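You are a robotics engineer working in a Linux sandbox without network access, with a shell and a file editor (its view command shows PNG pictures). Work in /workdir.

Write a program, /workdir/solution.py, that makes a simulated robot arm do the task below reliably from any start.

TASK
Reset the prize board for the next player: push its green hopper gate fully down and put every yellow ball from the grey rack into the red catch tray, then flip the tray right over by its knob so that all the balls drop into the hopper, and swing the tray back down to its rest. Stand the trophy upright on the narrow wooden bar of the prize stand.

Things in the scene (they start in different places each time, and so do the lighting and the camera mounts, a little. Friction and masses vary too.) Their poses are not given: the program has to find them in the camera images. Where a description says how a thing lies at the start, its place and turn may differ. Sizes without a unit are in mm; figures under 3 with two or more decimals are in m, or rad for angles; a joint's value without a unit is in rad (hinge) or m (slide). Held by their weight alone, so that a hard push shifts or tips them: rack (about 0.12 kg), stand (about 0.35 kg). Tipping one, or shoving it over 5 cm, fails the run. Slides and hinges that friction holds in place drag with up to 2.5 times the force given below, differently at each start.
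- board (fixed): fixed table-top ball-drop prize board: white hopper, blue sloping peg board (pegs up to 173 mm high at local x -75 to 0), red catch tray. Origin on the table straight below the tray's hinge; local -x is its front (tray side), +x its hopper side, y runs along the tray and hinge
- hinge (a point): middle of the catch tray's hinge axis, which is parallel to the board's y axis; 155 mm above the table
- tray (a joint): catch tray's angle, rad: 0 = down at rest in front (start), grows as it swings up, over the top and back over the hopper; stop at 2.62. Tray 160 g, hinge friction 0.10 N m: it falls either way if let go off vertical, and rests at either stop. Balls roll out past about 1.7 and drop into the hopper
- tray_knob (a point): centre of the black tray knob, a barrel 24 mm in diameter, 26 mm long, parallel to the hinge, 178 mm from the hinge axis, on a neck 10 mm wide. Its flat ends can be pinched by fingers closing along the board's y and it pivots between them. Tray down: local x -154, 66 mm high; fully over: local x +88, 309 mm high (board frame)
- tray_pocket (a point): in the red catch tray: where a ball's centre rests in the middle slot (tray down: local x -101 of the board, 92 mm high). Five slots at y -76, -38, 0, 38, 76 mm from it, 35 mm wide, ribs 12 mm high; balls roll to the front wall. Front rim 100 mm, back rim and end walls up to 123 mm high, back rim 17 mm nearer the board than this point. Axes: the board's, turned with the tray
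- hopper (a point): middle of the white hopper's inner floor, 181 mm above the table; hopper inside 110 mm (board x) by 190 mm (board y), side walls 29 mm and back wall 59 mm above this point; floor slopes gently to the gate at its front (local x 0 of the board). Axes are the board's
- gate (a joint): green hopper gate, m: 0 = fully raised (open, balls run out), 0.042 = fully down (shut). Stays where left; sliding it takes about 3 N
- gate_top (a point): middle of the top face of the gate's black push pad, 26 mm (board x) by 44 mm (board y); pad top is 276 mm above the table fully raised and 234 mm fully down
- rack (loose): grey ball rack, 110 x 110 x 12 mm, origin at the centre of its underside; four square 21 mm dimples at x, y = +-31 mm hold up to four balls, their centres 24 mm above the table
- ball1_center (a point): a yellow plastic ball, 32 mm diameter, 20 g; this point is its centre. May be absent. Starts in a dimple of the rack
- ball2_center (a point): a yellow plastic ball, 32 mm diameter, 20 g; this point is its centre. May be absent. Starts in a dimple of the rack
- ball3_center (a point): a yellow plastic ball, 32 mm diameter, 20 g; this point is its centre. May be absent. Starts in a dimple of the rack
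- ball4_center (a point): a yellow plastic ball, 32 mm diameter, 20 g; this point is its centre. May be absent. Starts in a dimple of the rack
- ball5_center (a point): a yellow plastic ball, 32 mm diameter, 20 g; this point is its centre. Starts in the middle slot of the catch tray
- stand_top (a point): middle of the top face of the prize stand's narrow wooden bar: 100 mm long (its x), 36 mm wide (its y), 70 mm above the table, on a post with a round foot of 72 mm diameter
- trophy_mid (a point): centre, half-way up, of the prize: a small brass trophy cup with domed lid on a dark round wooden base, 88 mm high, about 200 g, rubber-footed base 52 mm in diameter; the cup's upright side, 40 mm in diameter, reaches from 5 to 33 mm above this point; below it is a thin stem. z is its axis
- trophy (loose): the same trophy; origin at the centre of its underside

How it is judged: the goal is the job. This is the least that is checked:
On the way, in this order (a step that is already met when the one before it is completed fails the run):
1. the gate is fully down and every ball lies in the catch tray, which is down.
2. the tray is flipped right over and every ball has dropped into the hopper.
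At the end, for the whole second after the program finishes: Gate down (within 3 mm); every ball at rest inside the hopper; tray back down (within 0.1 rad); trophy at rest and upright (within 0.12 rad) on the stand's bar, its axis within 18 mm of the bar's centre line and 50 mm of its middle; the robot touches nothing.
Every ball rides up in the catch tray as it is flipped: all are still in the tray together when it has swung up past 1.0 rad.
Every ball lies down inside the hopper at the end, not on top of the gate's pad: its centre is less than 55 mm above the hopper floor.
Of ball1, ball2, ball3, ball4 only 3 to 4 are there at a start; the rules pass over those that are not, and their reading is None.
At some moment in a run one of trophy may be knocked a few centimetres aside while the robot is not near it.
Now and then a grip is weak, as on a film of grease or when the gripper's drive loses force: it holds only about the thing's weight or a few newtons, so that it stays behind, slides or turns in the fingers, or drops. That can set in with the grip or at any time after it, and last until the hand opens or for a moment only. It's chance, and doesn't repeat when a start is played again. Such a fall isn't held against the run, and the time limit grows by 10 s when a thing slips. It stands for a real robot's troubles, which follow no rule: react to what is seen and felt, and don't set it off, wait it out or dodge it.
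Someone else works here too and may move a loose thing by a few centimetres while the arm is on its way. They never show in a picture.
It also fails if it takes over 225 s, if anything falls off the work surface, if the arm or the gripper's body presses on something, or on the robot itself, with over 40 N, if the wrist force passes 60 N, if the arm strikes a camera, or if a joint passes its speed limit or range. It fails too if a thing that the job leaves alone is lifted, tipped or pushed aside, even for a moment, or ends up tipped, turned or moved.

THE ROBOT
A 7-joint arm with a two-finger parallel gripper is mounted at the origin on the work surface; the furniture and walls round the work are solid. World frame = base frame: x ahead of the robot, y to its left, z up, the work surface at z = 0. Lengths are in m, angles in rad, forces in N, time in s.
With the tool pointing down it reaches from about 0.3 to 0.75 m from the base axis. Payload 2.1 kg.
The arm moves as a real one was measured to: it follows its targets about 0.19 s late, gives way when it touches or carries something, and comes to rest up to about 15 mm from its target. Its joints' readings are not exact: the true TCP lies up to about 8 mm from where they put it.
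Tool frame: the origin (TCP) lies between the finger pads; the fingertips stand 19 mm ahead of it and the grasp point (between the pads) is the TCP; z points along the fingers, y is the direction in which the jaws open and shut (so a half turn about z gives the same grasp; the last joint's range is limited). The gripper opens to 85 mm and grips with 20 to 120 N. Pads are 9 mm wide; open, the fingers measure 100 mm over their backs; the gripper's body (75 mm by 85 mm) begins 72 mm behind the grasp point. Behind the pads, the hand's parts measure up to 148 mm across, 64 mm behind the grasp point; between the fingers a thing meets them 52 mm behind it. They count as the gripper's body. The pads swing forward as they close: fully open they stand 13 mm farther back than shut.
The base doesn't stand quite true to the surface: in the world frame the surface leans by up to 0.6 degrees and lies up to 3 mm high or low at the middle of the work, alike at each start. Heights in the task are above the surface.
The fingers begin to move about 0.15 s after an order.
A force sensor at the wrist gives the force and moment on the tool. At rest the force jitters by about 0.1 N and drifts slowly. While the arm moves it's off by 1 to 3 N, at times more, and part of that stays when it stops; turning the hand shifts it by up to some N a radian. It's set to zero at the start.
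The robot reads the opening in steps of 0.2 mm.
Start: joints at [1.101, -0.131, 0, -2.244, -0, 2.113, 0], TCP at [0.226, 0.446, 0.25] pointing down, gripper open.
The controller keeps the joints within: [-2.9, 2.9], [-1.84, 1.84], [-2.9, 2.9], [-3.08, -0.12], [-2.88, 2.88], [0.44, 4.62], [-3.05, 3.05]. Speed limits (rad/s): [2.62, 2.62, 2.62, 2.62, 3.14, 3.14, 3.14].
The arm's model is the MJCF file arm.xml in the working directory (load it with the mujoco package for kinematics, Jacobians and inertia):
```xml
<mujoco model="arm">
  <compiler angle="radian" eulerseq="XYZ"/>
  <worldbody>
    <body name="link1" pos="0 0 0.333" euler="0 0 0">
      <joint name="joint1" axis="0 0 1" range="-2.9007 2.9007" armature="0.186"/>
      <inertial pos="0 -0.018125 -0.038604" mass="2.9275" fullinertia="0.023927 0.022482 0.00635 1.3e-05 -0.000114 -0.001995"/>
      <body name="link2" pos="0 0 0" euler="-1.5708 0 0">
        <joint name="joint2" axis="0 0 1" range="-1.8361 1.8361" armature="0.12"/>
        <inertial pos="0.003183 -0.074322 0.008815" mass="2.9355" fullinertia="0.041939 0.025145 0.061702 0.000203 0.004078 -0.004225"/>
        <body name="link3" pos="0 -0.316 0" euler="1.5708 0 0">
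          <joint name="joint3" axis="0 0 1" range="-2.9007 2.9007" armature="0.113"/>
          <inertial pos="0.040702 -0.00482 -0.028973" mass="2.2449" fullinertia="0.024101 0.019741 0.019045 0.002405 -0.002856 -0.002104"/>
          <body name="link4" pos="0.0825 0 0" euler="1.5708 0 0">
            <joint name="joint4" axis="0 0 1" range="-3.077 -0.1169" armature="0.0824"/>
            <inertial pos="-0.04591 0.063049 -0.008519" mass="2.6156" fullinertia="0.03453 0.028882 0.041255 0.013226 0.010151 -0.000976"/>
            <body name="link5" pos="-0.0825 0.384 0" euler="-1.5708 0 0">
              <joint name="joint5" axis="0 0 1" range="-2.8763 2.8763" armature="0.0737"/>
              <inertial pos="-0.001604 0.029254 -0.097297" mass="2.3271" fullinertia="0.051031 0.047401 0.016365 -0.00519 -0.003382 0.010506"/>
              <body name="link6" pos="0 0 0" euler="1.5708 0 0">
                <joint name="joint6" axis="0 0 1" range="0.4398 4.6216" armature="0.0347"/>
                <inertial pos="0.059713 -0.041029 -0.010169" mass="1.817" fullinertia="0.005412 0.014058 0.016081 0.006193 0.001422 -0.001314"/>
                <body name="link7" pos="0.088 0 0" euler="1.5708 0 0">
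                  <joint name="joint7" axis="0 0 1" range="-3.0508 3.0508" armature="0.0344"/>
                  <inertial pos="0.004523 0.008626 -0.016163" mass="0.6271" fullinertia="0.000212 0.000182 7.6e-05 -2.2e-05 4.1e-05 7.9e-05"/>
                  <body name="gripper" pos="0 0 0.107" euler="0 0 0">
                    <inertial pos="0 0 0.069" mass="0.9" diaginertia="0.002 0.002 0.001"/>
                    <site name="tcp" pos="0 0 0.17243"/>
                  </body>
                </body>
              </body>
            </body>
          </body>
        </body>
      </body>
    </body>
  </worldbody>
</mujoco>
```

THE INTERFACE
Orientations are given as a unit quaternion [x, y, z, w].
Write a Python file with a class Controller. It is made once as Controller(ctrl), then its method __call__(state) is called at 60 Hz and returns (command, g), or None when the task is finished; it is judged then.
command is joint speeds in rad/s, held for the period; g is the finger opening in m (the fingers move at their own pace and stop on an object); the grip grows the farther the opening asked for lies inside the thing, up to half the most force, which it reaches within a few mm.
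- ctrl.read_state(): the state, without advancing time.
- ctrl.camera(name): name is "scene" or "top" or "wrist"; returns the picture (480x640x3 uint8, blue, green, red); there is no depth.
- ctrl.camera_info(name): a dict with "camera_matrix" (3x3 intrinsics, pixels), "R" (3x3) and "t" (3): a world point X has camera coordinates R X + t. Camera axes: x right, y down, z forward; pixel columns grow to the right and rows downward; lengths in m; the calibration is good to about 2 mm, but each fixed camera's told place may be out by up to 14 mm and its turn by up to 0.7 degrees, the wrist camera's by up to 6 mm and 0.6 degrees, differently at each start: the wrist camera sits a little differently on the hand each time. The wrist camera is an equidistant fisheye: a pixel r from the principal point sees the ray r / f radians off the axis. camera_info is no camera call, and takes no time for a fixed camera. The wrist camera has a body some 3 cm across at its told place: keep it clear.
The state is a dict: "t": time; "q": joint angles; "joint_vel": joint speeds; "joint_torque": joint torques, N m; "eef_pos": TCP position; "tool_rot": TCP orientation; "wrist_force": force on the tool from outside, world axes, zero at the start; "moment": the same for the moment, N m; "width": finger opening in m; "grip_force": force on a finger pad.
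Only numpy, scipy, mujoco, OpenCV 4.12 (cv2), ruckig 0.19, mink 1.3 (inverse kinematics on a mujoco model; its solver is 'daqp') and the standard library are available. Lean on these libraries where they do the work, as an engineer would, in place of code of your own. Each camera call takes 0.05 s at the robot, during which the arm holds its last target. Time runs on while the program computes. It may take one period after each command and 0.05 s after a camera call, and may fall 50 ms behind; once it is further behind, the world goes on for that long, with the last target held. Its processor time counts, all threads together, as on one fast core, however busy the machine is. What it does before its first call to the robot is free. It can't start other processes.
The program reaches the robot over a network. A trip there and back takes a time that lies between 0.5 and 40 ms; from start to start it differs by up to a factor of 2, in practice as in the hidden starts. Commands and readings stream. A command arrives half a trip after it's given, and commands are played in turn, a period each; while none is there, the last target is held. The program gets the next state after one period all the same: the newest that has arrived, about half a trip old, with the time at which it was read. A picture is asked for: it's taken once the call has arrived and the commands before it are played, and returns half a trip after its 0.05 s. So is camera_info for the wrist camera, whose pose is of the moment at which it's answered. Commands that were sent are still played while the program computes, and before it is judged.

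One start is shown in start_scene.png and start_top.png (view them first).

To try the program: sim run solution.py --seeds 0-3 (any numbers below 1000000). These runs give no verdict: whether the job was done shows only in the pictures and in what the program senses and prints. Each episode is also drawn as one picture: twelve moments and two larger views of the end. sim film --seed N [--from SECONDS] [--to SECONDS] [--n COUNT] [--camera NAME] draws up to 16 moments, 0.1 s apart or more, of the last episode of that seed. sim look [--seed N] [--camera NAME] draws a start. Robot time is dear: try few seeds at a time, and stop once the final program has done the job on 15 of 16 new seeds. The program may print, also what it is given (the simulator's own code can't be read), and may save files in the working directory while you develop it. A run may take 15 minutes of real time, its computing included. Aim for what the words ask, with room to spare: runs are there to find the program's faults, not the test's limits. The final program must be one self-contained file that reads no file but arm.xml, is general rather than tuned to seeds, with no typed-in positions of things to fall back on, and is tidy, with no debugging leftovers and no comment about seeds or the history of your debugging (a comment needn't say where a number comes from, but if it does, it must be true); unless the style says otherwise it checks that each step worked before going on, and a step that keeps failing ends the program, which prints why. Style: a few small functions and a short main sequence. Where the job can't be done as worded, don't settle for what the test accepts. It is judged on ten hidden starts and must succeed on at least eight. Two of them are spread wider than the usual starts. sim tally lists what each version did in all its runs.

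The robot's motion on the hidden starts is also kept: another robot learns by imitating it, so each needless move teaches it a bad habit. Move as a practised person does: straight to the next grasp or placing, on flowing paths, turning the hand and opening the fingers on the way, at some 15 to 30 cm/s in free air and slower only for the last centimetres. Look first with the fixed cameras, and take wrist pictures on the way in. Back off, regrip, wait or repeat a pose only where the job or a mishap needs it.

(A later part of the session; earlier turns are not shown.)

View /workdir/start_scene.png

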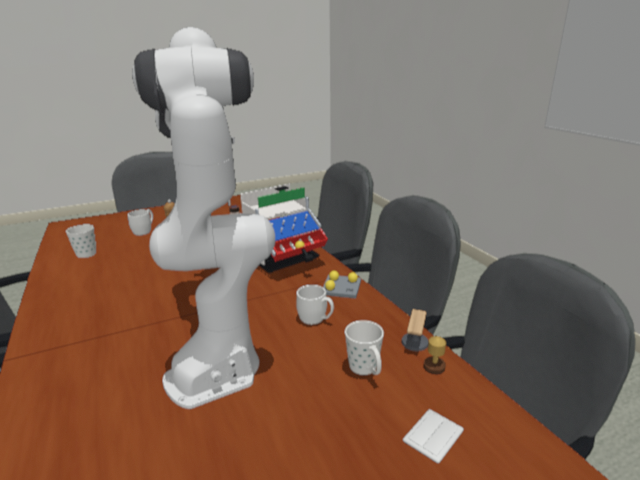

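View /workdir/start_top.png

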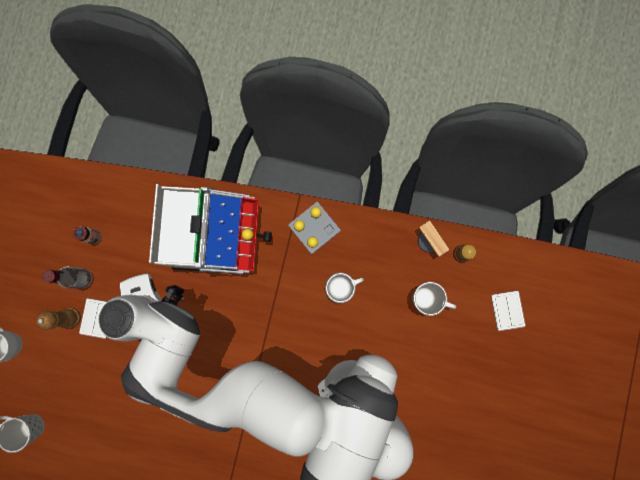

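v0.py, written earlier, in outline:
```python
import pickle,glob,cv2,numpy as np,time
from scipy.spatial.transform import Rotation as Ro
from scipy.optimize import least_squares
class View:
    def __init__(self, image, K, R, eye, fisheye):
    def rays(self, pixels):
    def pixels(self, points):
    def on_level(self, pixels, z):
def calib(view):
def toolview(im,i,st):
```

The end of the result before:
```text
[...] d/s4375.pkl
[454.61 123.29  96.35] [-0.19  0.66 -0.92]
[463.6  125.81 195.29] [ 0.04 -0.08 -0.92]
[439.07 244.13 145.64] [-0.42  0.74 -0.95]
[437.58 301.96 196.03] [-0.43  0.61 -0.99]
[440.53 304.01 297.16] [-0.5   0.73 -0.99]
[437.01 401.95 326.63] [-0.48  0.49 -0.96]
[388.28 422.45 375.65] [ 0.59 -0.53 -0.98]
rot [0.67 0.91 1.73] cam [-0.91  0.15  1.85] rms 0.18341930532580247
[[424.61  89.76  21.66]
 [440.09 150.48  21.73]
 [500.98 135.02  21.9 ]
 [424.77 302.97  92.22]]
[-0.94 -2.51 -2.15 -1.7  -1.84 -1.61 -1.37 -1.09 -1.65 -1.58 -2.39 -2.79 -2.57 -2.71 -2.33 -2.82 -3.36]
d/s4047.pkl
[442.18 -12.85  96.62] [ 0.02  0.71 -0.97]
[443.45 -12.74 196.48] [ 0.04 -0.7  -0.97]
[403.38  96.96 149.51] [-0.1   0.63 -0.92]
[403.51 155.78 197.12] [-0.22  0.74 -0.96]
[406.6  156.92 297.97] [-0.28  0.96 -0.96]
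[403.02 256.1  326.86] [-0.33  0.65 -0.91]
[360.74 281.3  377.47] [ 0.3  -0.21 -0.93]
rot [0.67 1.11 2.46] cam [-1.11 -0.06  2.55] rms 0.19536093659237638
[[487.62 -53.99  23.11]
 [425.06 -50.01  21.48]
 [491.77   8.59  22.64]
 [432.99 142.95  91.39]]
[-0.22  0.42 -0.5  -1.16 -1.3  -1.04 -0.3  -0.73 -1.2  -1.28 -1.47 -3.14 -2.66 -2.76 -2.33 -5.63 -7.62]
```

```bash
cd /workdir; cat > v2.py <<'E'
from v0 import *
C=dict(ball=((22,175,60),(36,255,255)),brass=((17,105,50),(30,200,255)),wood=((13,55,80),(32,145,255)),green=((55,90,30),(85,255,255)),white=((0,0,115),(180,45,255)))
def paint(im):
    h=cv2.cvtColor(cv2.GaussianBlur(im,(3,3),0),cv2.COLOR_BGR2HSV);o=im//3
    for k,c in zip(('white','wood','brass','ball','green'),((200,200,200),(255,128,0),(255,0,255),(0,255,255),(0,255,0))):o[cv2.inRange(h,*C[k])>0]=c
    o[((h[...,0]<4)|(h[...,0]>172))&(h[...,1]>140)&(h[...,2]>50)]=(0,0,255)
    return o
D=[pickle.load(open(f,'rb')) for f in sorted(glob.glob('d/g*'),key=lambda f:int(f[3:].split('_')[0]))]
T=[cv2.resize(paint(d['top'])[150:350,20:570],None,fx=1.2,fy=1.2,interpolation=0) for d in D]
cv2.imwrite('pics/a.png',np.vstack([np.hstack(T[i:i+3]) for i in range(0,12,3)]))
T=[]
for fn in glob.glob('d/s*.pkl'):
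    log,pics=pickle.load(open(fn,'rb'));W=[p for p in pics if p['n']=='wrist']
    T.append(np.hstack([paint(W[k]['im'])[:380,100:500] for k in(4,14,17,20)]+[W[20]['im'][:380,100:500]]))
cv2.imwrite('pics/b.png',np.vstack(T))
for d in D:
    h=cv2.cvtColor(d['top'],cv2.COLOR_BGR2HSV);m=cv2.inRange(h,(13,55,70),(36,255,255));m[:175]=0
    m=cv2.erode(m,np.ones((4,4)));n,l,S,Cn=cv2.connectedComponentsWithStats(m)
    print(' | '.join('%d %d %s'%(Cn[k,0],S[k,4],np.median(h[l==k],0).astype(int)) for k in range(1,n) if 25<S[k,4]<500 and (Cn[k,0]>340 or Cn[k,0]<100 or k%3==0)))
E
python v2.py
```

View /workdir/pics/a.png

View /workdir/pics/b.png

```text
354 45 [ 26 194 239] | 286 48 [ 26 194 240] | 434 111 [ 18 161 184] | 353 45 [ 26 195 239] | 454 307 [ 18 118 233] | 56 175 [ 15 155  96] | 34 166 [ 15 158 128]
371 106 [ 19 154 187] | 335 37 [ 24 193 230] | 459 302 [ 20  95 244] | 67 84 [ 15 145  79] | 47 171 [ 15 147 121]
412 304 [ 16 105 234] | 238 54 [ 26 190 232] | 447 125 [ 20 152 211] | 54 467 [ 15 148  84]
384 291 [ 21 103 247] | 289 42 [ 25 195 237] | 461 129 [ 20 156 233] | 43 114 [ 15 153 122]
409 314 [ 21  96 238] | 321 39 [ 28 189 239] | 467 122 [ 20 159 221] | 34 139 [ 15 154 139]
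291 38 [ 26 187 216] | 371 278 [ 18  99 216] | 250 43 [ 27 182 217] | 475 115 [ 20 154 176] | 39 118 [ 15 154 123]
340 37 [ 28 189 236] | 280 43 [ 28 190 235] | 400 295 [ 24  92 235] | 338 38 [ 28 190 236] | 447 104 [ 20 160 226] | 43 130 [ 14 157 144] | 63 67 [ 14 157  88]
368 108 [ 20 156 212] | 432 330 [ 18 109 233] | 25 135 [ 15 155 126]
239 47 [ 29 187 238] | 434 318 [ 25  90 237] | 483 112 [ 19 164 218] | 37 133 [ 14 160 145] | 57 34 [ 14 161  77]
335 45 [ 26 194 233] | 451 287 [ 17 110 233] | 488 129 [ 20 158 185] | 36 126 [ 15 152 105]
352 41 [ 27 187 247] | 241 45 [ 27 179 244] | 357 42 [ 27 187 245] | 419 303 [ 19 107 244] | 337 42 [ 27 187 245] | 466 121 [ 19 159 219] | 47 446 [ 14 148 112]
349 40 [ 24 197 231] | 329 39 [ 24 197 230] | 355 37 [ 24 196 232] | 443 284 [ 17 111 237] | 486 109 [ 20 158 196] | 69 45 [ 15 152  89] | 48 124 [ 15 155 133]
```

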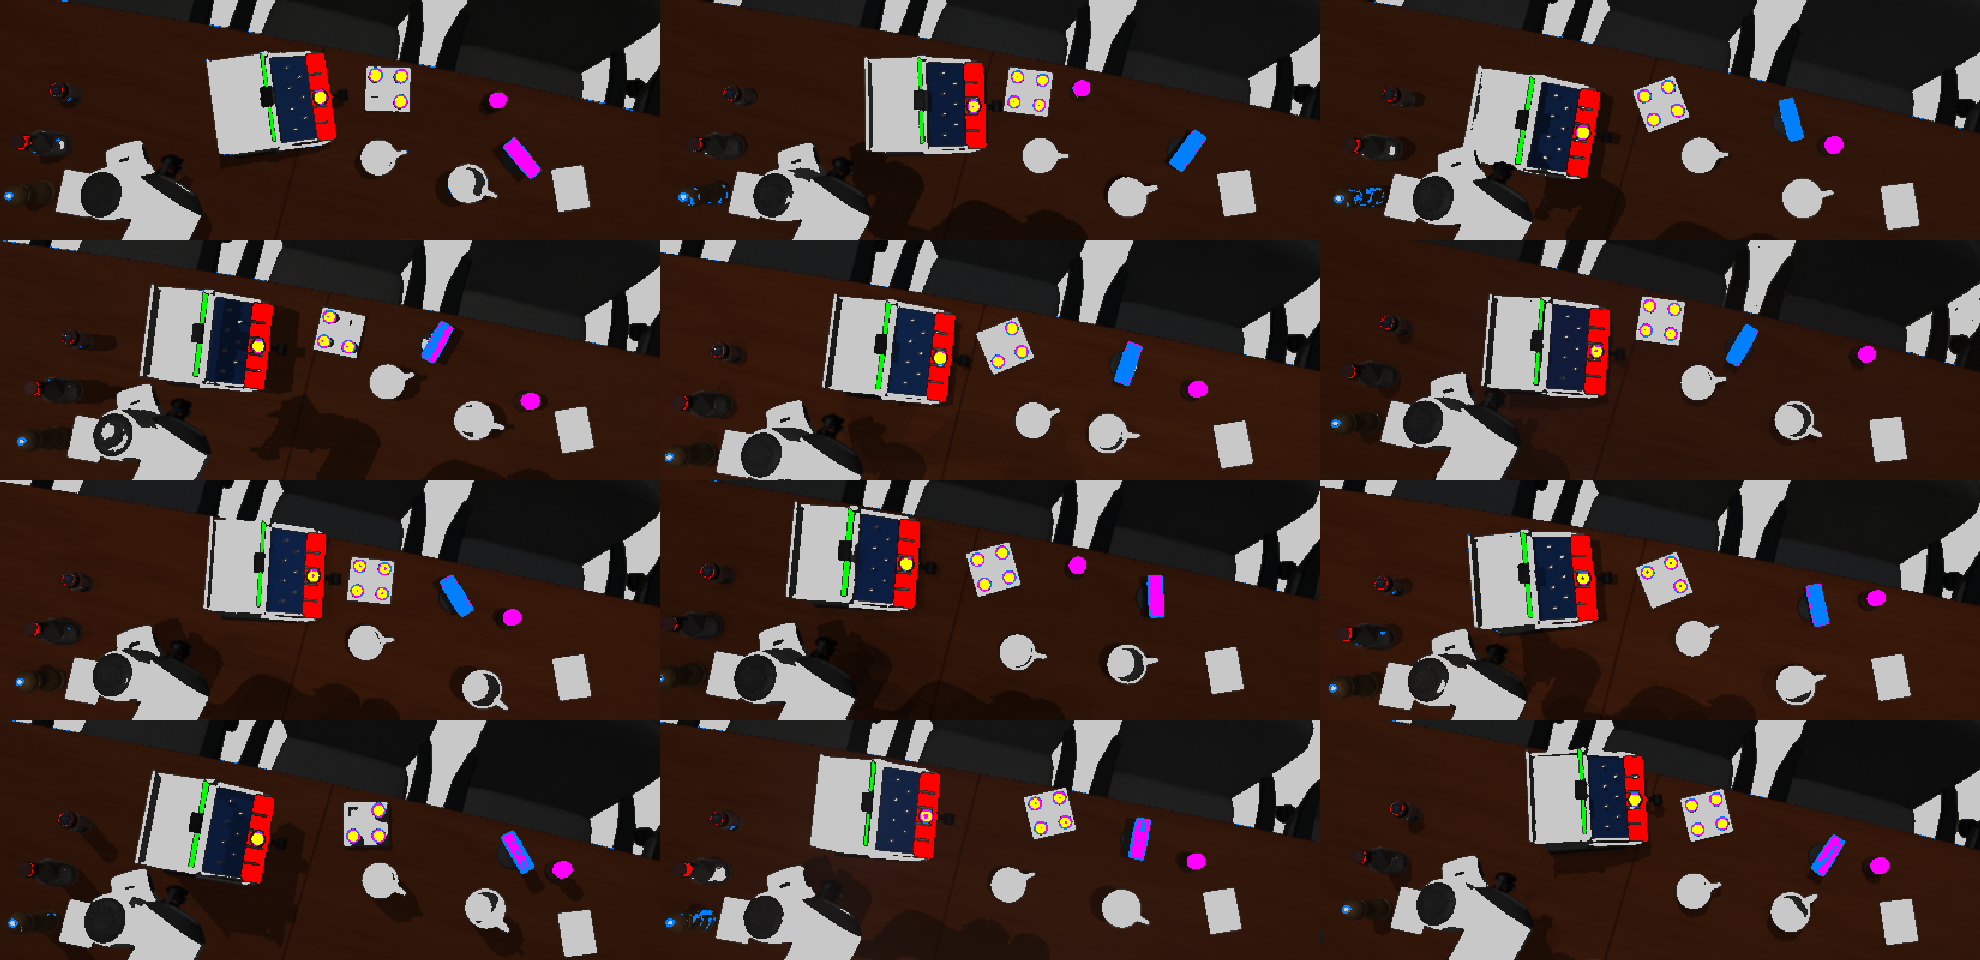

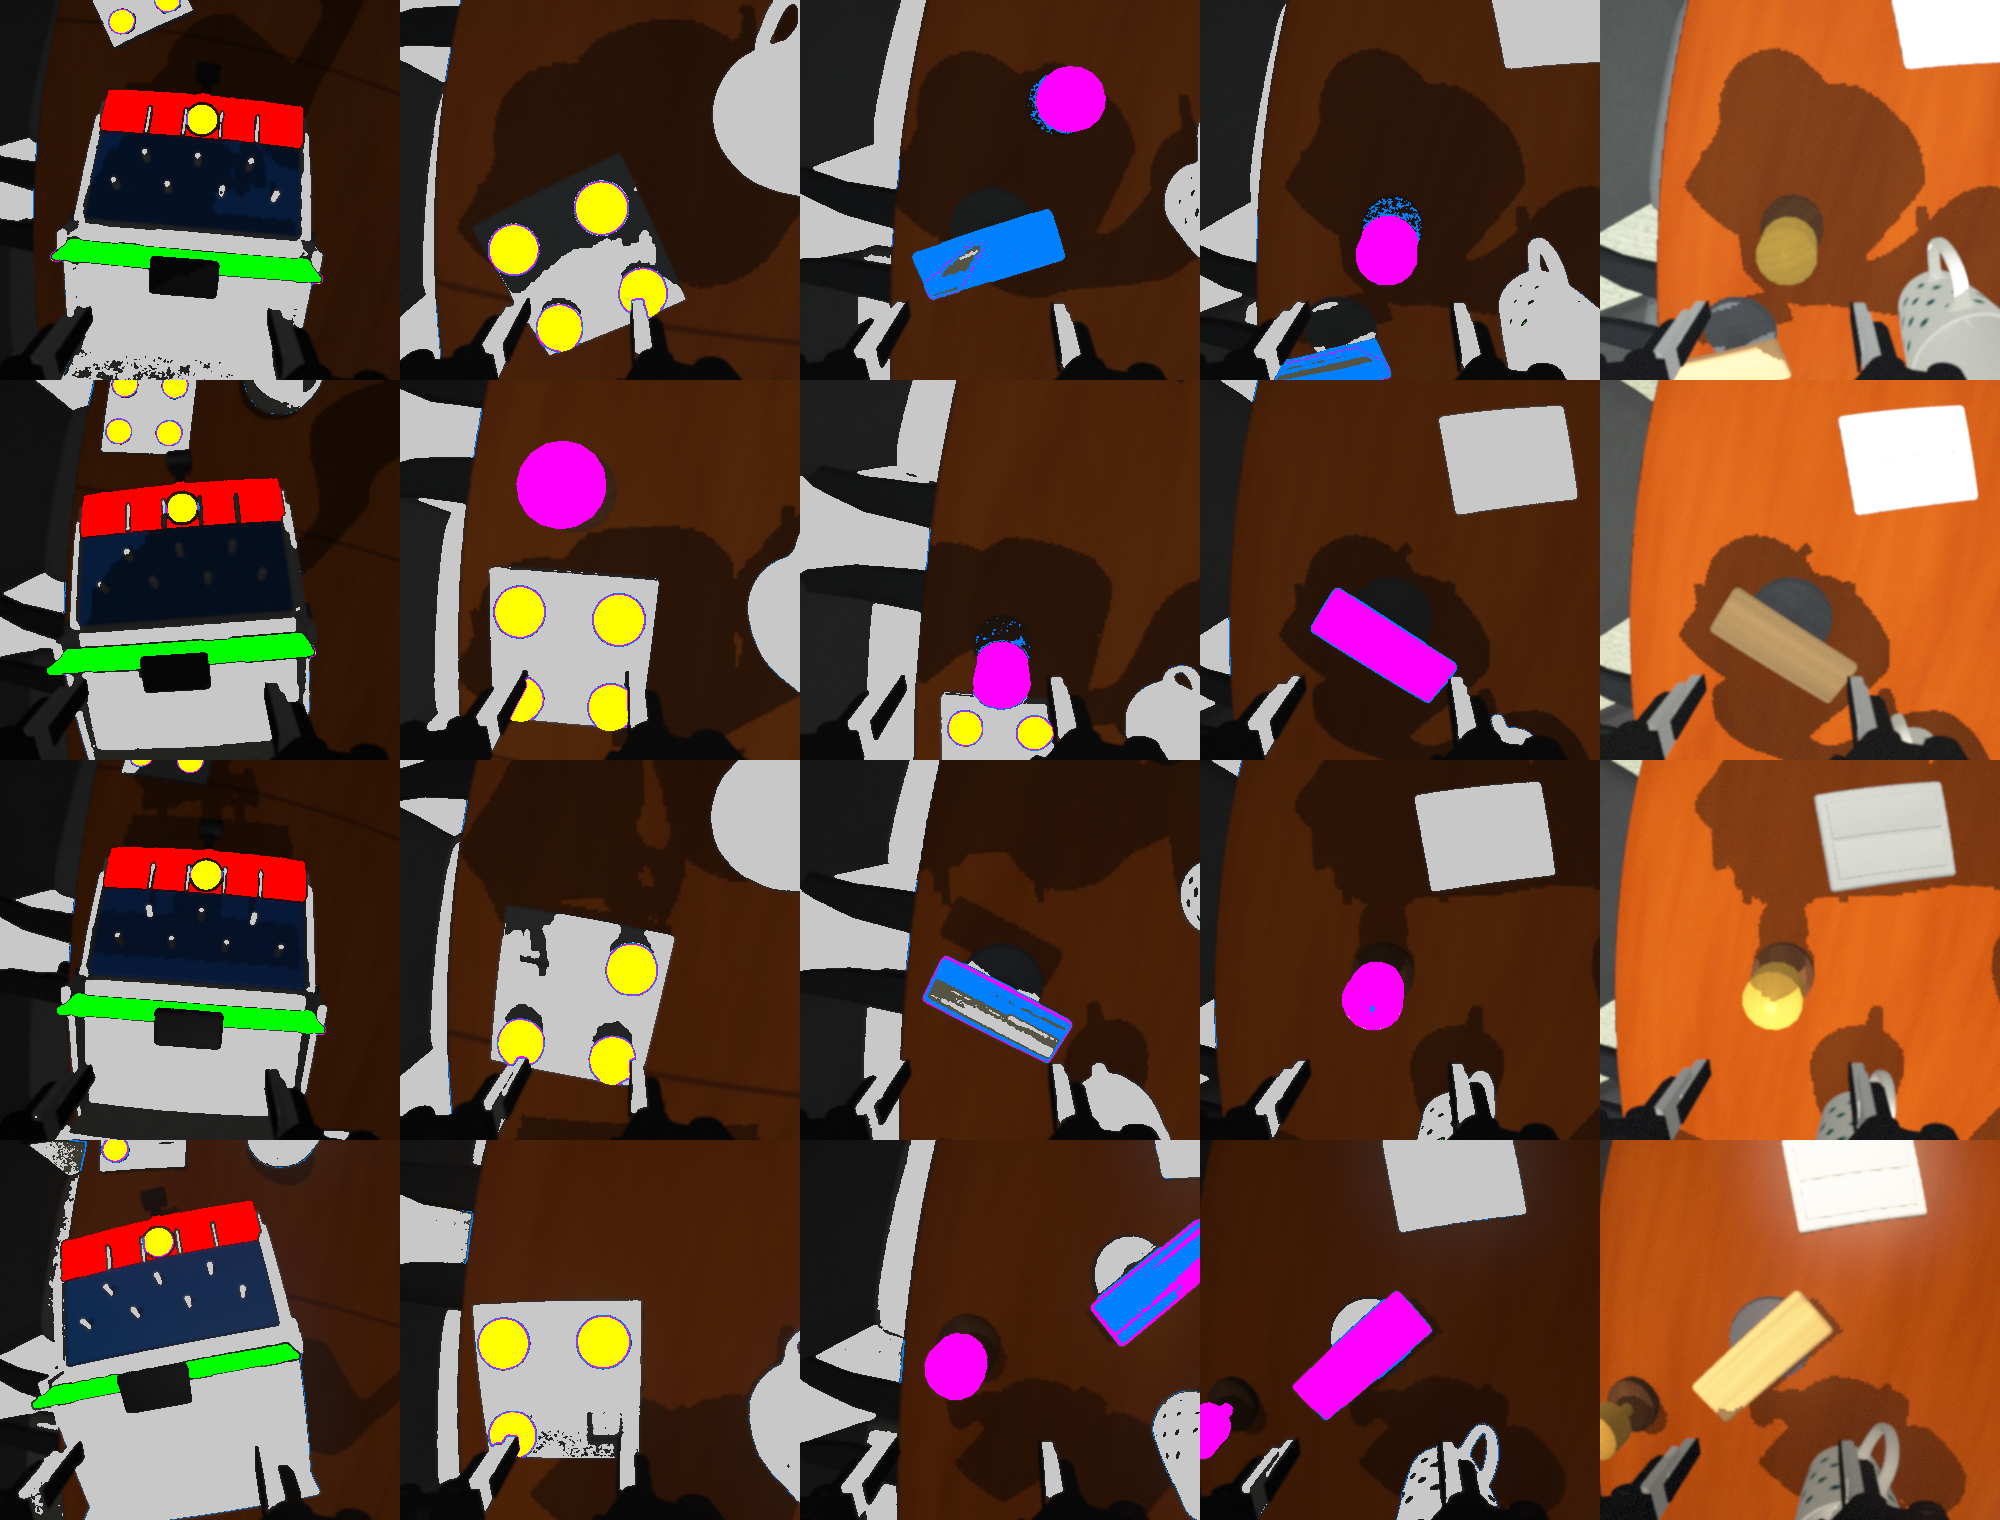

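```bash
cd /workdir; cat > solution.py <<'E'
"""Reset the prize board: shut the gate, load the tray, flip it, and stand the trophy on its bar.

Lengths are in m and heights are above the table. A pose is [x, y, z, yaw] of the TCP with the
fingers pointing down. Steps that take time are generators that yield one command per period.
"""
from collections import deque

import cv2
import mink
import mujoco
import numpy as np
import ruckig
from scipy.spatial.transform import Rotation

DT = 1 / 60
LAG_TICKS = 14                      # periods by which the readings trail the commands
FAST, SWING, SLOW, TOUCH = 0.28, 0.20, 0.09, 0.04
TRIES = 4
UP = np.array([0, 0, 1.0, 0])

TIP = 0.019                         # shut fingertips ahead of the TCP
BALL_RADIUS, BALL_IN_RACK = 0.016, 0.024
BALL_GRIP = 0.010                   # TCP above a held ball's centre
POCKET = np.array([-0.101, 0, 0.092])
SLOTS = np.array([-0.076, -0.038, 0, 0.038, 0.076])
DROP_X, DROP_Z = -0.103, 0.128      # where a ball is let go: fingertips clear of the tray's walls
HINGE = np.array([0, 0, 0.155])
KNOB = np.array([-0.154, 0, 0.066])
TRAY_OVER = 2.62
PAD_X, PAD_UP, PAD_DOWN = 0.013, 0.276, 0.234
CUP_MID, TROPHY_GRIP = 0.063, 0.068
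BAR_TOP = 0.070

# HSV ranges
YELLOW = [((21, 130, 50), (36, 255, 255))]
BRASS = [((17, 105, 70), (32, 215, 255))]
WOOD = [((13, 55, 90), (33, 145, 255)), ((13, 12, 250), (33, 145, 255))]
GREEN = [((55, 90, 30), (85, 255, 255))]
RED = [((0, 140, 50), (3, 255, 255)), ((173, 140, 50), (180, 255, 255))]
WHITE = [((0, 0, 115), (180, 45, 255))]


class Failed(Exception):
    """A step that cannot be completed."""


# ---------------------------------------------------------------- vision

class View:
    """A picture and the pose of the camera that took it."""

    def __init__(self, image, matrix, rotation, eye, fisheye):
        self.hsv = cv2.cvtColor(cv2.GaussianBlur(image, (3, 3), 0), cv2.COLOR_BGR2HSV)
        self.focal, self.centre = matrix[0, 0], matrix[:2, 2]
        self.rotation, self.eye, self.fisheye = rotation, eye, fisheye

    def rays(self, pixels):
        xy = (np.asarray(pixels, float) - self.centre) / self.focal
        r = np.linalg.norm(xy, axis=-1, keepdims=True) + 1e-9
        angle = r if self.fisheye else np.arctan(r)
        return np.concatenate([xy / r * np.sin(angle), np.cos(angle)], -1) @ self.rotation

    def pixels(self, points):
        p = (np.asarray(points) - self.eye) @ self.rotation.T
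        r = np.linalg.norm(p[..., :2], axis=-1, keepdims=True) + 1e-9
        angle = np.arctan2(r, p[..., 2:])
        return self.centre + self.focal * p[..., :2] / r * (angle if self.fisheye else np.tan(angle))

    def on_level(self, pixels, z):
        rays = self.rays(pixels)
        return self.eye + rays * (z - self.eye[2]) / rays[..., 2:]

    def mask(self, colour):
        return np.bitwise_or.reduce([cv2.inRange(self.hsv, *limits) for limits in colour])

    def median(self, outline):
        """Median hue, saturation and value inside an outline."""
        x, y, w, h = cv2.boundingRect(outline)
        inside = cv2.fillPoly(np.zeros((h, w), np.uint8), [outline - [x, y]], 1)
        return np.median(self.hsv[y:y + h, x:x + w][inside > 0], axis=0)


def outlines(mask):
    """Pixel outlines of a mask's blobs, without specks and fringes."""
    mask = cv2.morphologyEx(mask, cv2.MORPH_OPEN, np.ones((3, 3), np.uint8))
    found = cv2.findContours(mask, cv2.RETR_EXTERNAL, cv2.CHAIN_APPROX_NONE)[0]
    return [c[:, 0] for c in found if len(c) >= 16]


def rectangle(points):
    """Centre, length, width and direction of the least rectangle round level points."""
    centre, (a, b), angle = cv2.minAreaRect(np.float32(points[:, :2] * 1000))
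    centre = np.append(np.array(centre) / 1000, points[0, 2])
    return centre, max(a, b) / 1000, min(a, b) / 1000, np.radians(angle if a >= b else angle + 90)


def apart(a, b):
    """Horizontal distance."""
    return np.linalg.norm(np.asarray(a)[..., :2] - np.asarray(b)[..., :2], axis=-1)


def nearest(candidates, point, within):
    close = [c for c in candidates if apart(c, point) < within]
    return min(close, key=lambda c: apart(c, point), default=None)


def ring(centre, radius):
    angles = np.linspace(0, 2 * np.pi, 24, endpoint=False)
    return centre + radius * np.c_[np.cos(angles), np.sin(angles), 0 * angles]


def locate_wrist_camera(view):
    """The wrist camera's true place on the hand, from the open fingers' black pads.

    The view is in the tool frame. Each pad's outline is matched near where the told mount
    puts it; the camera lies where the rays through the two pad corners meet.
    """
    zoom, search = 4, 22
    light = np.log(view.hsv[..., 2].astype(np.float32) + 20)
    band = cv2.getStructuringElement(cv2.MORPH_ELLIPSE, (4 * zoom + 1,) * 2)
    rows, values = [], []
    for side in (-1, 1):
        pad = np.array([[x, side * y, z] for x in (-0.0045, 0.0045) for y in (0.0427, 0.0437)
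                        for z in (0.006, -0.032)])
        corners = view.pixels(pad)
        u, v = np.int32(corners[0]) - [24, 6]
        shape = np.zeros((32 * zoom, 40 * zoom), np.uint8)
        hull = cv2.convexHull(np.int32(((corners - [u, v] + 0.5) * zoom - 0.5) * 16))
        cv2.fillConvexPoly(shape, hull, 1, shift=4)
        outside, inside = cv2.dilate(shape, band) - shape, shape - cv2.erode(shape, band)
        template = np.float32(outside / outside.sum() - inside / inside.sum())
        window = light[v - search:v + 32 + search, u - search:u + 40 + search]
        window = cv2.resize(window, None, fx=zoom, fy=zoom, interpolation=cv2.INTER_CUBIC)
        best = cv2.minMaxLoc(cv2.matchTemplate(window, template, cv2.TM_CCORR))[3]
        ray = view.rays(corners[0] + np.array(best) / zoom - search)
        rows.append(np.eye(3) - np.outer(ray, ray))
        values.append(rows[-1] @ pad[0])
    eye = np.linalg.lstsq(np.vstack(rows), np.hstack(values), rcond=None)[0]
    return eye if np.linalg.norm(eye - view.eye) < 0.012 else view.eye


def find_balls(view, z):
    """Centres of the yellow balls, taken to lie at height z."""
    balls = []
    for outline in outlines(view.mask(YELLOW)):
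        pixel, radius = cv2.minEnclosingCircle(outline)
        centre = view.on_level(pixel, z)
        size = (radius + 0.5) / view.focal * np.linalg.norm(centre - view.eye) / BALL_RADIUS
        if 0.8 < size < 1.2 and view.median(outline)[1] > 168:
            balls.append(centre)
    return balls


def find_trophies(view, z):
    """Centres of brass shapes the size of the upright trophy's cup, its middle at height z."""
    cups = []
    for outline in outlines(view.mask(BRASS)):
        centre, length, width, _ = rectangle(view.on_level(outline, z))
        if 0.032 < width < 0.049 and length < 0.072 and 130 < view.median(outline)[1] < 195:
            cups.append(centre)
    return cups


def find_bars(view):
    """Poses of wooden shapes the size of the stand's bar."""
    shapes = [rectangle(view.on_level(o, BAR_TOP)) for o in outlines(view.mask(WOOD))]
    return [np.append(centre, angle) for centre, length, width, angle in shapes
            if 0.088 < length < 0.115 and 0.026 < width < 0.048]


def find_bar_behind_trophy(view, expected, tcp):
    """The bar's pose from what shows of it either side of the held trophy, or None."""
    mask = view.mask(WOOD)
    trophy = [ring(tcp + [0, 0, z], 0.030) for z in (0.02, -TROPHY_GRIP - 0.01)]
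    cv2.fillConvexPoly(mask, cv2.convexHull(np.int32(view.pixels(np.vstack(trophy)))), 0)
    parts = [view.on_level(o, BAR_TOP) for o in outlines(mask) if cv2.contourArea(o) > 150]
    parts = [p for p in parts if apart(p.mean(axis=0), expected) < 0.10]
    if parts:
        centre, length, width, angle = rectangle(np.vstack(parts))
        if 0.092 < length < 0.112 and 0.030 < width < 0.046:
            return np.append(centre, angle)
    return None


def find_pads(view):
    """Centres of black shapes the size of the raised gate's push pad."""
    dark = view.mask([((0, 0, 0), (180, 255, 95))]) & ~view.mask(GREEN)
    dark = cv2.morphologyEx(dark, cv2.MORPH_OPEN, np.ones((9, 9), np.uint8))
    found = cv2.findContours(dark, cv2.RETR_LIST, cv2.CHAIN_APPROX_NONE)[0]
    shapes = [rectangle(view.on_level(c[:, 0], PAD_UP)) for c in found]
    return [centre for centre, length, width, _ in shapes
            if 0.034 < length < 0.054 and 0.019 < width < 0.036]


def find_mug_rims(view):
    """Points round the white mugs, which the open hand has to keep clear of."""
    rims = [np.zeros((0, 3))]
    for outline in outlines(view.mask(WHITE)):
        points = view.on_level(outline, 0.09)
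        _, length, width, _ = rectangle(points)
        if 0.06 < width < 0.10 and length < 0.15:
            rims.append(points)
    return np.vstack(rims)


def with_tray(points, angle):
    """Board-frame points of the tray, swung up about the hinge."""
    return HINGE + Rotation.from_rotvec(np.multiply.outer(angle, [0, 1, 0])).apply(points - HINGE)


class Board:
    """The board's frame, from the gate's direction and the ball in the tray's middle slot."""

    def __init__(self, top):
        trays = outlines(cv2.morphologyEx(top.mask(RED), cv2.MORPH_CLOSE, np.ones((7, 7), np.uint8)))
        green = cv2.findNonZero(top.mask(GREEN))
        if not trays or green is None:
            raise Failed("the board is not in the top picture")
        tray = top.on_level(max(trays, key=cv2.contourArea), POCKET[2]).mean(axis=0)
        pocket = nearest(find_balls(top, POCKET[2]), tray, 0.05)
        if pocket is None:
            raise Failed("no ball is seen in the tray's middle slot")
        gate = top.on_level(green[:, 0], PAD_UP - 0.015)
        gate = gate[apart(gate, pocket) < 0.2]
        dx, dy, *middle = cv2.fitLine(np.float32(gate[:, :2]), cv2.DIST_L2, 0, 0.01, 0.01).ravel()
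        back = np.array([dy, -dx]) * np.sign(np.dot([dy, -dx], middle - pocket[:2]))
        self.yaw = float(np.arctan2(back[1], back[0]))
        self.turn = Rotation.from_euler("z", self.yaw)
        self.origin = pocket - self.turn.apply(POCKET)

    def world(self, points):
        return self.origin + self.turn.apply(points)

    def local(self, points):
        return self.turn.inv().apply(points - self.origin)

    def pose(self, point):
        """The hand at a board-frame point, its jaws closing along the hinge."""
        return np.append(self.world(point), self.yaw)

    def tray_balls(self, view):
        """Board-frame centres of the balls seen in the lowered tray."""
        balls = [self.local(ball) for ball in find_balls(view, POCKET[2])]
        return [b for b in balls if abs(b[0] - POCKET[0]) < 0.02 and abs(b[1]) < 0.095]

    def refine(self, view):
        """Shift the frame so that the balls seen in the tray sit in slots; returns those slots."""
        balls = self.tray_balls(view)
        slots = [int(np.argmin(abs(SLOTS - b[1]))) for b in balls]
        if balls:
            errors = [b - POCKET - [0, SLOTS[s], 0] for b, s in zip(balls, slots)]
            self.origin = self.world(np.median(errors, axis=0))
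        return set(slots)


# ---------------------------------------------------------------- motion

class Arm:
    """Moves the hand along overlapping strokes, whose sum is one flowing path."""

    def __init__(self, ctrl):
        self.ctrl = ctrl
        model = mujoco.MjModel.from_xml_path("arm.xml")
        self.joints = mink.Configuration(model)
        self.hand = mink.FrameTask("tcp", "site", position_cost=1.0, orientation_cost=0.3)
        self.posture = mink.PostureTask(model, cost=[0, 0, 0.02, 0, 0, 0, 0])
        self.limits = [mink.ConfigurationLimit(model, min_distance_from_limits=0.08),
                       mink.VelocityLimit(model, {model.joint(j).name: 1.8 for j in range(7)})]
        self.steps = np.zeros((0, 4))       # the change of pose in each coming period
        self.trim = np.zeros(3)             # makes up for the arm's friction and sag
        self.trimming = True
        self.table = 0.0                    # the table's height as the joints read it
        self.opening = 0.085
        self.state = None

    def start(self):
        self.joints.update(self.state["q"])
        self.posture.set_target(self.state["q"])
        axis = self.rotation.apply([1, 0, 0])
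        self.pose = np.append(self.tcp, np.arctan2(axis[1], axis[0]))
        self.trail = deque([self.tcp] * LAG_TICKS, maxlen=LAG_TICKS)

    @property
    def tcp(self):
        return self.state["eef_pos"] - [0, 0, self.table]

    @property
    def rotation(self):
        return Rotation.from_quat(self.state["tool_rot"])

    @property
    def goal(self):
        return self.pose + self.steps.sum(axis=0)

    def set_height(self, z):
        """Take the TCP to be at height z now."""
        error = self.tcp[2] - z
        self.table += error
        self.pose = self.pose - error * UP

    def tick(self):
        if len(self.steps):
            self.pose, self.steps = self.pose + self.steps[0], self.steps[1:]
        if self.trimming:
            speed = (self.trail[1] - self.trail[0]) / DT
            self.trim += 3.0 * DT * (self.trail[0] - self.tcp) / (1 + (speed / 0.03) ** 2)
            self.trim = np.clip(self.trim, -0.012, 0.012)
        self.trail.append(self.pose[:3])
        rotation = mink.SO3.from_rpy_radians(np.pi, 0, self.pose[3])
        position = self.pose[:3] + self.trim + [0, 0, self.table]
        self.hand.set_target(mink.SE3.from_rotation_and_translation(rotation, position))
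        speeds = mink.solve_ik(self.joints, [self.hand, self.posture], DT, "daqp", 1e-4,
                               limits=self.limits)
        self.joints.integrate_inplace(speeds, DT)
        return speeds, self.opening

    def add_path(self, path, length, speed):
        """Lay a jerk-limited run along path(u), u from 0 to 1, over the motion under way."""
        order, profile = ruckig.InputParameter(1), ruckig.Trajectory(1)
        order.target_position = [max(length, 1e-4)]
        order.max_velocity, order.max_acceleration, order.max_jerk = [speed], [0.9], [6.0]
        ruckig.Ruckig(1).calculate(order, profile)
        times = np.linspace(0, profile.duration, int(profile.duration / DT) + 2)
        u = np.array([profile.at_time(t)[0][0] for t in times]) / order.target_position[0]
        steps = np.diff(path(u), axis=0)
        short, long = sorted([steps, self.steps], key=len)
        self.steps = long + np.pad(short, ((0, len(long) - len(short)), (0, 0)))

    def add_line(self, pose, speed=FAST):
        change = pose - self.goal
        length = max(np.linalg.norm(change[:3]), 0.2 * abs(change[3]))
        self.add_path(lambda u: np.outer(u, change), length, speed)

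    def run(self, blend=0.0, until=lambda: False):
        """Go on until the goal is within blend; returns True if until() came true first."""
        while len(self.steps) and np.linalg.norm(self.steps.sum(axis=0) * [1, 1, 1, 0.2]) >= blend:
            if until():
                return True
            yield self.tick()
        return False

    def move(self, pose, speed=FAST, blend=0.0):
        self.add_line(pose, speed)
        yield from self.run(blend)

    def wait(self, seconds, until=lambda: False):
        for _ in range(round(seconds / DT)):
            if until():
                return True
            yield self.tick()
        return False

    def halt(self):
        self.steps = self.steps[:0]

    def rise(self, z, blend=0.05):
        goal = self.goal
        yield from self.move(goal + max(z - goal[2], 0) * UP, blend=blend)

    def holds(self, width):
        return abs(self.state["width"] - width) < 0.006

    def grip(self, width):
        """Shut the fingers as the hand comes to rest; returns whether a thing that wide is held."""
        yield from self.run()
        yield from self.wait(0.1)
        self.opening, self.trimming = 0.0, False
        yield from self.wait(0.9, lambda: self.state["grip_force"] > 25)
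        yield from self.wait(0.08)
        return self.holds(width)

    def release(self, opening):
        self.opening = opening
        yield from self.wait(0.7, lambda: self.state["width"] > opening - 0.003)
        self.trimming = True


class Cameras:
    """Views in the arm's frame."""

    def __init__(self, ctrl, arm):
        self.ctrl, self.arm = ctrl, arm
        self.top_error = np.zeros(3)
        info, to_tool = ctrl.camera_info("wrist"), arm.rotation.inv()
        self.matrix, self.mount = info["camera_matrix"], info["R"] @ arm.rotation.as_matrix()
        told = to_tool.apply(-info["R"].T @ info["t"] - arm.tcp)
        self.eye = locate_wrist_camera(View(ctrl.camera("wrist"), self.matrix, self.mount, told, True))

    def top(self):
        info = self.ctrl.camera_info("top")
        eye = -info["R"].T @ info["t"] - self.top_error
        return View(self.ctrl.camera("top"), info["camera_matrix"], info["R"], eye, False)

    def wrist(self):
        """The picture is taken 0.05 s before the state that follows it was read."""
        before = self.ctrl.read_state()
        image = self.ctrl.camera("wrist")
        after = self.ctrl.read_state()
        share = max(0.0, 1 - 0.05 / max(after["t"] - before["t"], 0.05))
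        tcp = (1 - share) * before["eef_pos"] + share * after["eef_pos"] - [0, 0, self.arm.table]
        turn = Rotation.from_quat([before["tool_rot"], after["tool_rot"]]).mean([1 - share, share])
        return View(image, self.matrix, self.mount @ turn.as_matrix().T, tcp + turn.apply(self.eye), True)


def clear_yaw(point, preferred, obstacles):
    """The yaw nearest the preferred one at which the open hand clears the obstacle points."""
    offsets = obstacles[:, :2] - point[:2]

    def cost(yaw):
        across, along = offsets @ [np.cos(yaw), np.sin(yaw)], offsets @ [-np.sin(yaw), np.cos(yaw)]
        gap = np.hypot(across, np.maximum(abs(along) - 0.05, 0)).min(initial=1.0) - 0.024
        return max(0.02 - gap, 0) + 0.002 * abs(yaw - preferred)

    return min(preferred + np.radians(np.arange(-90, 91, 10)), key=cost)


# ---------------------------------------------------------------- the job

class Job:
    def __init__(self, arm, cameras):
        self.arm, self.cameras = arm, cameras
        top = cameras.top()
        self.board = Board(top)
        self.loose = self.loose_balls(top)
        self.ball_count = len(self.loose) + 1
        self.filled = {2}
        self.mugs = find_mug_rims(top)
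        self.trophy = self.bar = None
        self.note_prize(top)

    def loose_balls(self, view):
        """The balls in a view that lie off the board."""
        balls = []
        for ball in find_balls(view, BALL_IN_RACK):
            x, y, _ = self.board.local(view.on_level(view.pixels(ball), POCKET[2]))
            if not (-0.125 < x < 0.15 and abs(y) < 0.11) and apart(ball, [0, 0]) < 0.8:
                balls.append(ball)
        return balls

    def note_prize(self, top):
        """Update the trophy's and the bar's places, where the top view shows them."""
        cups = [c for c in find_trophies(top, CUP_MID) if apart(c, [0, 0]) < 0.78]
        self.trophy = min(cups, key=lambda c: apart(c, [0, 0]), default=self.trophy)
        self.bar = next(iter(find_bars(top)), self.bar)

    def home_in(self, target, locate, speed=SLOW):
        """Come down toward a pose, correcting it from wrist pictures on the way.

        locate(view, pose) gives the pose as seen, or None. Returns the last pose, with the final
        centimetres still under way, or None if the thing was never seen.
        """
        arm, found = self.arm, False
        for _ in range(TRIES):
            seen = locate(self.cameras.wrist(), target)
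            if seen is not None:
                found, target = True, seen
                yield from arm.move(np.r_[target[:2], arm.goal[2], target[3]], blend=0.04)
            yield from arm.move(target + 0.05 * UP, blend=0.02)
            arm.add_line(target, speed)
            yield from arm.run(until=lambda: arm.tcp[2] < target[2] + 0.058)
            seen = locate(self.cameras.wrist(), target)
            if seen is None and found:
                return target
            if seen is not None and apart(seen, target) < 0.010:
                arm.add_line(seen, SLOW)
                return seen
            arm.halt()
            yield from arm.move(arm.goal + (target[2] + 0.07 - arm.goal[2]) * UP)
            if seen is None:
                break
            target = seen
        return None

    def shut_gate(self):
        arm, board = self.arm, self.board
        rough = board.origin.copy()

        def locate(view, pose):
            ball = nearest(find_balls(view, POCKET[2]), board.world(POCKET), 0.06)
            if ball is not None:
                board.origin = ball - board.turn.apply(POCKET)
            pad = nearest(find_pads(view), board.world([PAD_X, 0, 0]), 0.03)
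            return None if pad is None else np.append(pad, board.yaw) + TIP * UP

        arm.opening = 0.0
        for _ in range(TRIES):
            touch = board.pose([PAD_X, 0, PAD_UP + TIP])
            yield from arm.rise(touch[2] + 0.075, blend=0.07)
            yield from arm.move(touch + 0.075 * UP, blend=0.03)
            touch = yield from self.home_in(touch, locate)
            if touch is None:
                continue
            yield from arm.run(blend=0.012)
            rest = arm.state["wrist_force"][2]
            arm.trimming = False
            arm.add_line(touch - (PAD_UP - PAD_DOWN) * UP, SLOW)
            yield from arm.run(blend=0.008)
            arm.add_line(arm.goal - 0.04 * UP, TOUCH)
            stopped = yield from arm.run(until=lambda: arm.state["wrist_force"][2] - rest > 14)
            arm.halt()
            shut = stopped and abs(arm.tcp[2] - TIP - PAD_DOWN) < 0.013
            if shut:
                arm.set_height(PAD_DOWN + TIP)
                print(f"{arm.state['t']:.1f} s: gate shut")
            yield from arm.rise(PAD_DOWN + TIP + 0.025, blend=0.015)
            if shut:
                self.cameras.top_error = rough - board.origin
                self.loose = [ball - self.cameras.top_error for ball in self.loose]
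                self.mugs = self.mugs - self.cameras.top_error
                return
        raise Failed("the gate will not go down")

    def pick_ball(self, ball):
        arm = self.arm

        def locate(view, pose):
            seen = self.loose_balls(view)
            ball = nearest(seen, pose, 0.07)
            if ball is None:
                return None
            self.loose = [b for b in seen if b is not ball]
            return np.append(ball, pose[3]) + BALL_GRIP * UP

        arm.opening, arm.trimming = 0.052, True
        grasp = np.append(ball, clear_yaw(ball, self.board.yaw, self.mugs)) + BALL_GRIP * UP
        yield from arm.move(np.r_[grasp[:2], 0.15, grasp[3]], blend=0.04)
        if (yield from self.home_in(grasp, locate)) is None:
            return False
        return (yield from arm.grip(2 * BALL_RADIUS))

    def drop_ball(self):
        arm, board = self.arm, self.board
        slot = min(set(range(len(SLOTS))) - self.filled, key=lambda s: abs(SLOTS[s]))
        drop = board.pose([DROP_X, SLOTS[slot], DROP_Z + BALL_GRIP])
        arm.trimming = True
        yield from arm.rise(drop[2] + 0.015)
        yield from arm.move(drop + 0.015 * UP, blend=0.03)
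        yield from arm.move(drop, SLOW)
        yield from arm.wait(0.15)
        yield from arm.release(0.044)
        yield from arm.wait(0.15)
        self.filled |= board.refine(self.cameras.wrist()) | {slot}
        print(f"{arm.state['t']:.1f} s: slots filled {sorted(self.filled)}")

    def load_tray(self):
        arm, board = self.arm, self.board
        yield from arm.move(board.pose([-0.09, 0, 0.245]), blend=0.05)
        for _ in range(self.ball_count + TRIES):
            if len(self.filled) == self.ball_count:
                return
            ball = min(self.loose, key=lambda b: apart(b, arm.goal))
            if (yield from self.pick_ball(ball)):
                yield from self.drop_ball()
            yield from arm.rise(0.15)
        raise Failed("the balls cannot be brought into the tray")

    def swing(self, start, end):
        arm, board = self.arm, self.board
        radius = np.linalg.norm(KNOB - HINGE)

        def path(u):
            return np.c_[board.world(with_tray(KNOB, start + u * (end - start))), 0 * u]

        arm.add_path(path, radius * abs(end - start), SWING)
        lost = yield from arm.run(until=lambda: not arm.holds(0.026))
        return not lost

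    def flip_tray(self):
        arm, board = self.arm, self.board
        arm.opening = 0.048
        grasp = board.pose(KNOB + [0, 0, 0.003])
        yield from arm.move(grasp + 0.075 * UP, blend=0.025)
        yield from arm.move(grasp + 0.03 * UP, blend=0.02)
        yield from arm.move(grasp, SLOW)
        if not (yield from arm.grip(0.026)):
            raise Failed("knob")
        if not (yield from self.swing(0, TRAY_OVER + 0.02)):
            raise Failed("knob up")
        yield from arm.wait(0.7)
        self.cameras.wrist()
        if not (yield from self.swing(TRAY_OVER + 0.02, 0)):
            raise Failed("knob down")
        yield from arm.wait(0.15)
        self.cameras.wrist()
        yield from arm.release(0.048)

    def stand_trophy(self):
        arm = self.arm
        self.note_prize(self.cameras.top())
        yield from arm.rise(0.18, blend=0.06)
        across = self.bar[3] + np.pi / 2
        across += np.pi * np.round((arm.goal[3] - 0.6 - across) / np.pi)

        def locate_cup(view, pose):
            self.bar = next(iter(find_bars(view)), self.bar)
            cup = nearest(find_trophies(view, CUP_MID), pose, 0.10)
            return None if cup is None else np.r_[cup[:2], TROPHY_GRIP, pose[3]]

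        def locate_bar(view, pose):
            bar = find_bar_behind_trophy(view, pose, arm.tcp)
            return None if bar is None else np.r_[bar[:2], pose[2:]]

        arm.opening = 0.064
        grasp = np.r_[self.trophy[:2], TROPHY_GRIP, clear_yaw(self.trophy, across, self.mugs)]
        yield from arm.move(np.r_[grasp[:2], 0.18, grasp[3]], blend=0.04)
        if (yield from self.home_in(grasp, locate_cup)) is None or not (yield from arm.grip(0.040)):
            raise Failed("trophy")
        place = np.r_[self.bar[:2], BAR_TOP + TROPHY_GRIP + 0.010, across]
        arm.trimming = True
        yield from arm.rise(place[2] + 0.06)
        yield from arm.move(place + 0.06 * UP, blend=0.02)
        place = yield from self.home_in(place, locate_bar)
        if place is None:
            raise Failed("bar")
        yield from arm.run(blend=0.012)
        rest = arm.state["wrist_force"][2]
        arm.trimming = False
        arm.add_line(place - 0.035 * UP, 0.03)
        yield from arm.run(until=lambda: arm.state["wrist_force"][2] - rest > 3.5)
        arm.halt()
        yield from arm.release(0.064)
        yield from arm.rise(place[2] + 0.06, blend=0)
        yield from arm.wait(0.2)
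        print(find_trophies(self.cameras.wrist(), BAR_TOP + CUP_MID), place)


def main(ctrl, arm):
    arm.start()
    try:
        job = Job(arm, Cameras(ctrl, arm))
        yield from job.shut_gate()
        yield from job.load_tray()
        yield from job.flip_tray()
        yield from job.stand_trophy()
        print(f"{arm.state['t']:.1f} s: done")
    except Failed as reason:
        print(f"{arm.state['t']:.1f} s: stopped: {reason}")


class Controller:
    def __init__(self, ctrl):
        self.arm = Arm(ctrl)
        self.commands = main(ctrl, self.arm)

    def __call__(self, state):
        self.arm.state = state
        return next(self.commands, None)
E
cat > tail.py <<'E'

# ---- development logging
import pickle, traceback, sys
_LOG=[];_PICS=[]
_vi=View.__init__
def _v(self,image,*a):
    _vi(self,image,*a);_PICS.append(dict(im=image,a=a,k=len(_LOG),who=sys._getframe(2).f_code.co_name))
View.__init__=_v
_hi=Job.home_in
def _h(self,target,locate,*a,**k):
    def loc(view,pose):
        s=locate(view,pose)
        print('   %.1f %s h=%.0f'%(self.arm.state['t'],locate.__name__,(self.arm.tcp[2]-pose[2])*1e3),None if s is None else np.round((s-pose)[:3]*1e3,1))
        return s
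    return (yield from _hi(self,target,loc,*a,**k))
Job.home_in=_h
_C=Controller
class Controller(_C):
    def __call__(self,state):
        try: r=_C.__call__(self,state)
        except Exception: print(traceback.format_exc()); r=None
        a=self.arm;_LOG.append(dict(state,pose=a.pose.copy(),trim=a.trim.copy(),table=a.table,g=a.opening))
        if r is None:
            name='d/r%d.pkl'%(abs(_PICS[1]['a'][2][0]*1e6)%10000)
            pickle.dump((_LOG,_PICS),open(name,'wb'));print(name,'table %.1f'%(a.table*1e3))
        return r
E
cat solution.py tail.py > dev.py; sim run dev.py --seeds 0-1
```

```text
seed 0: ran (33.52 s)
  peaks (forces smoothed over 0.04 s; joint_speed as a share of its limit): {'wrist_N': 24.38, 'joint_speed': 0.32}
  printed:
       1.3 locate h=76 [ -5.5 -13.2  -0. ]
       1.8 locate h=57 [-0.9 -3.7  0. ]
    3.1 s: gate shut
       4.7 locate h=164 [-0.6  0.7  0. ]
       5.5 locate h=56 [-6.4  0.7 -0. ]
    8.7 s: slots filled [1, 2]
       9.4 locate h=108 [4.5 3.3 0. ]
       10.2 locate h=58 [-4.8 -0.1 -0. ]
    13.6 s: slots filled [1, 2, 3]
       14.6 locate h=116 [ 3.6 -1.   0. ]
       15.4 locate h=56 [-4.9 -1.6 -0. ]
    18.8 s: slots filled [0, 1, 2, 3]
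       19.7 locate h=114 [ 7.  -0.8  0. ]
       20.5 locate h=56 [-5.1 -0.9 -0. ]
    24.2 s: slots filled [0, 1, 2, 3, 4]
    32.2 s: stopped: knob down
    d/r6055.pkl table 3.1
seed 1: ran (1.42 s)
  peaks (forces smoothed over 0.04 s; joint_speed as a share of its limit): {'wrist_N': 0.05, 'joint_speed': 0.0}
  printed:
    0.0 s: stopped: no ball is seen in the tray's middle slot
    d/r5993.pkl table 0.0
seed 0 drawn, picture: /workdir/pics/film_18_0.png
2 run
```

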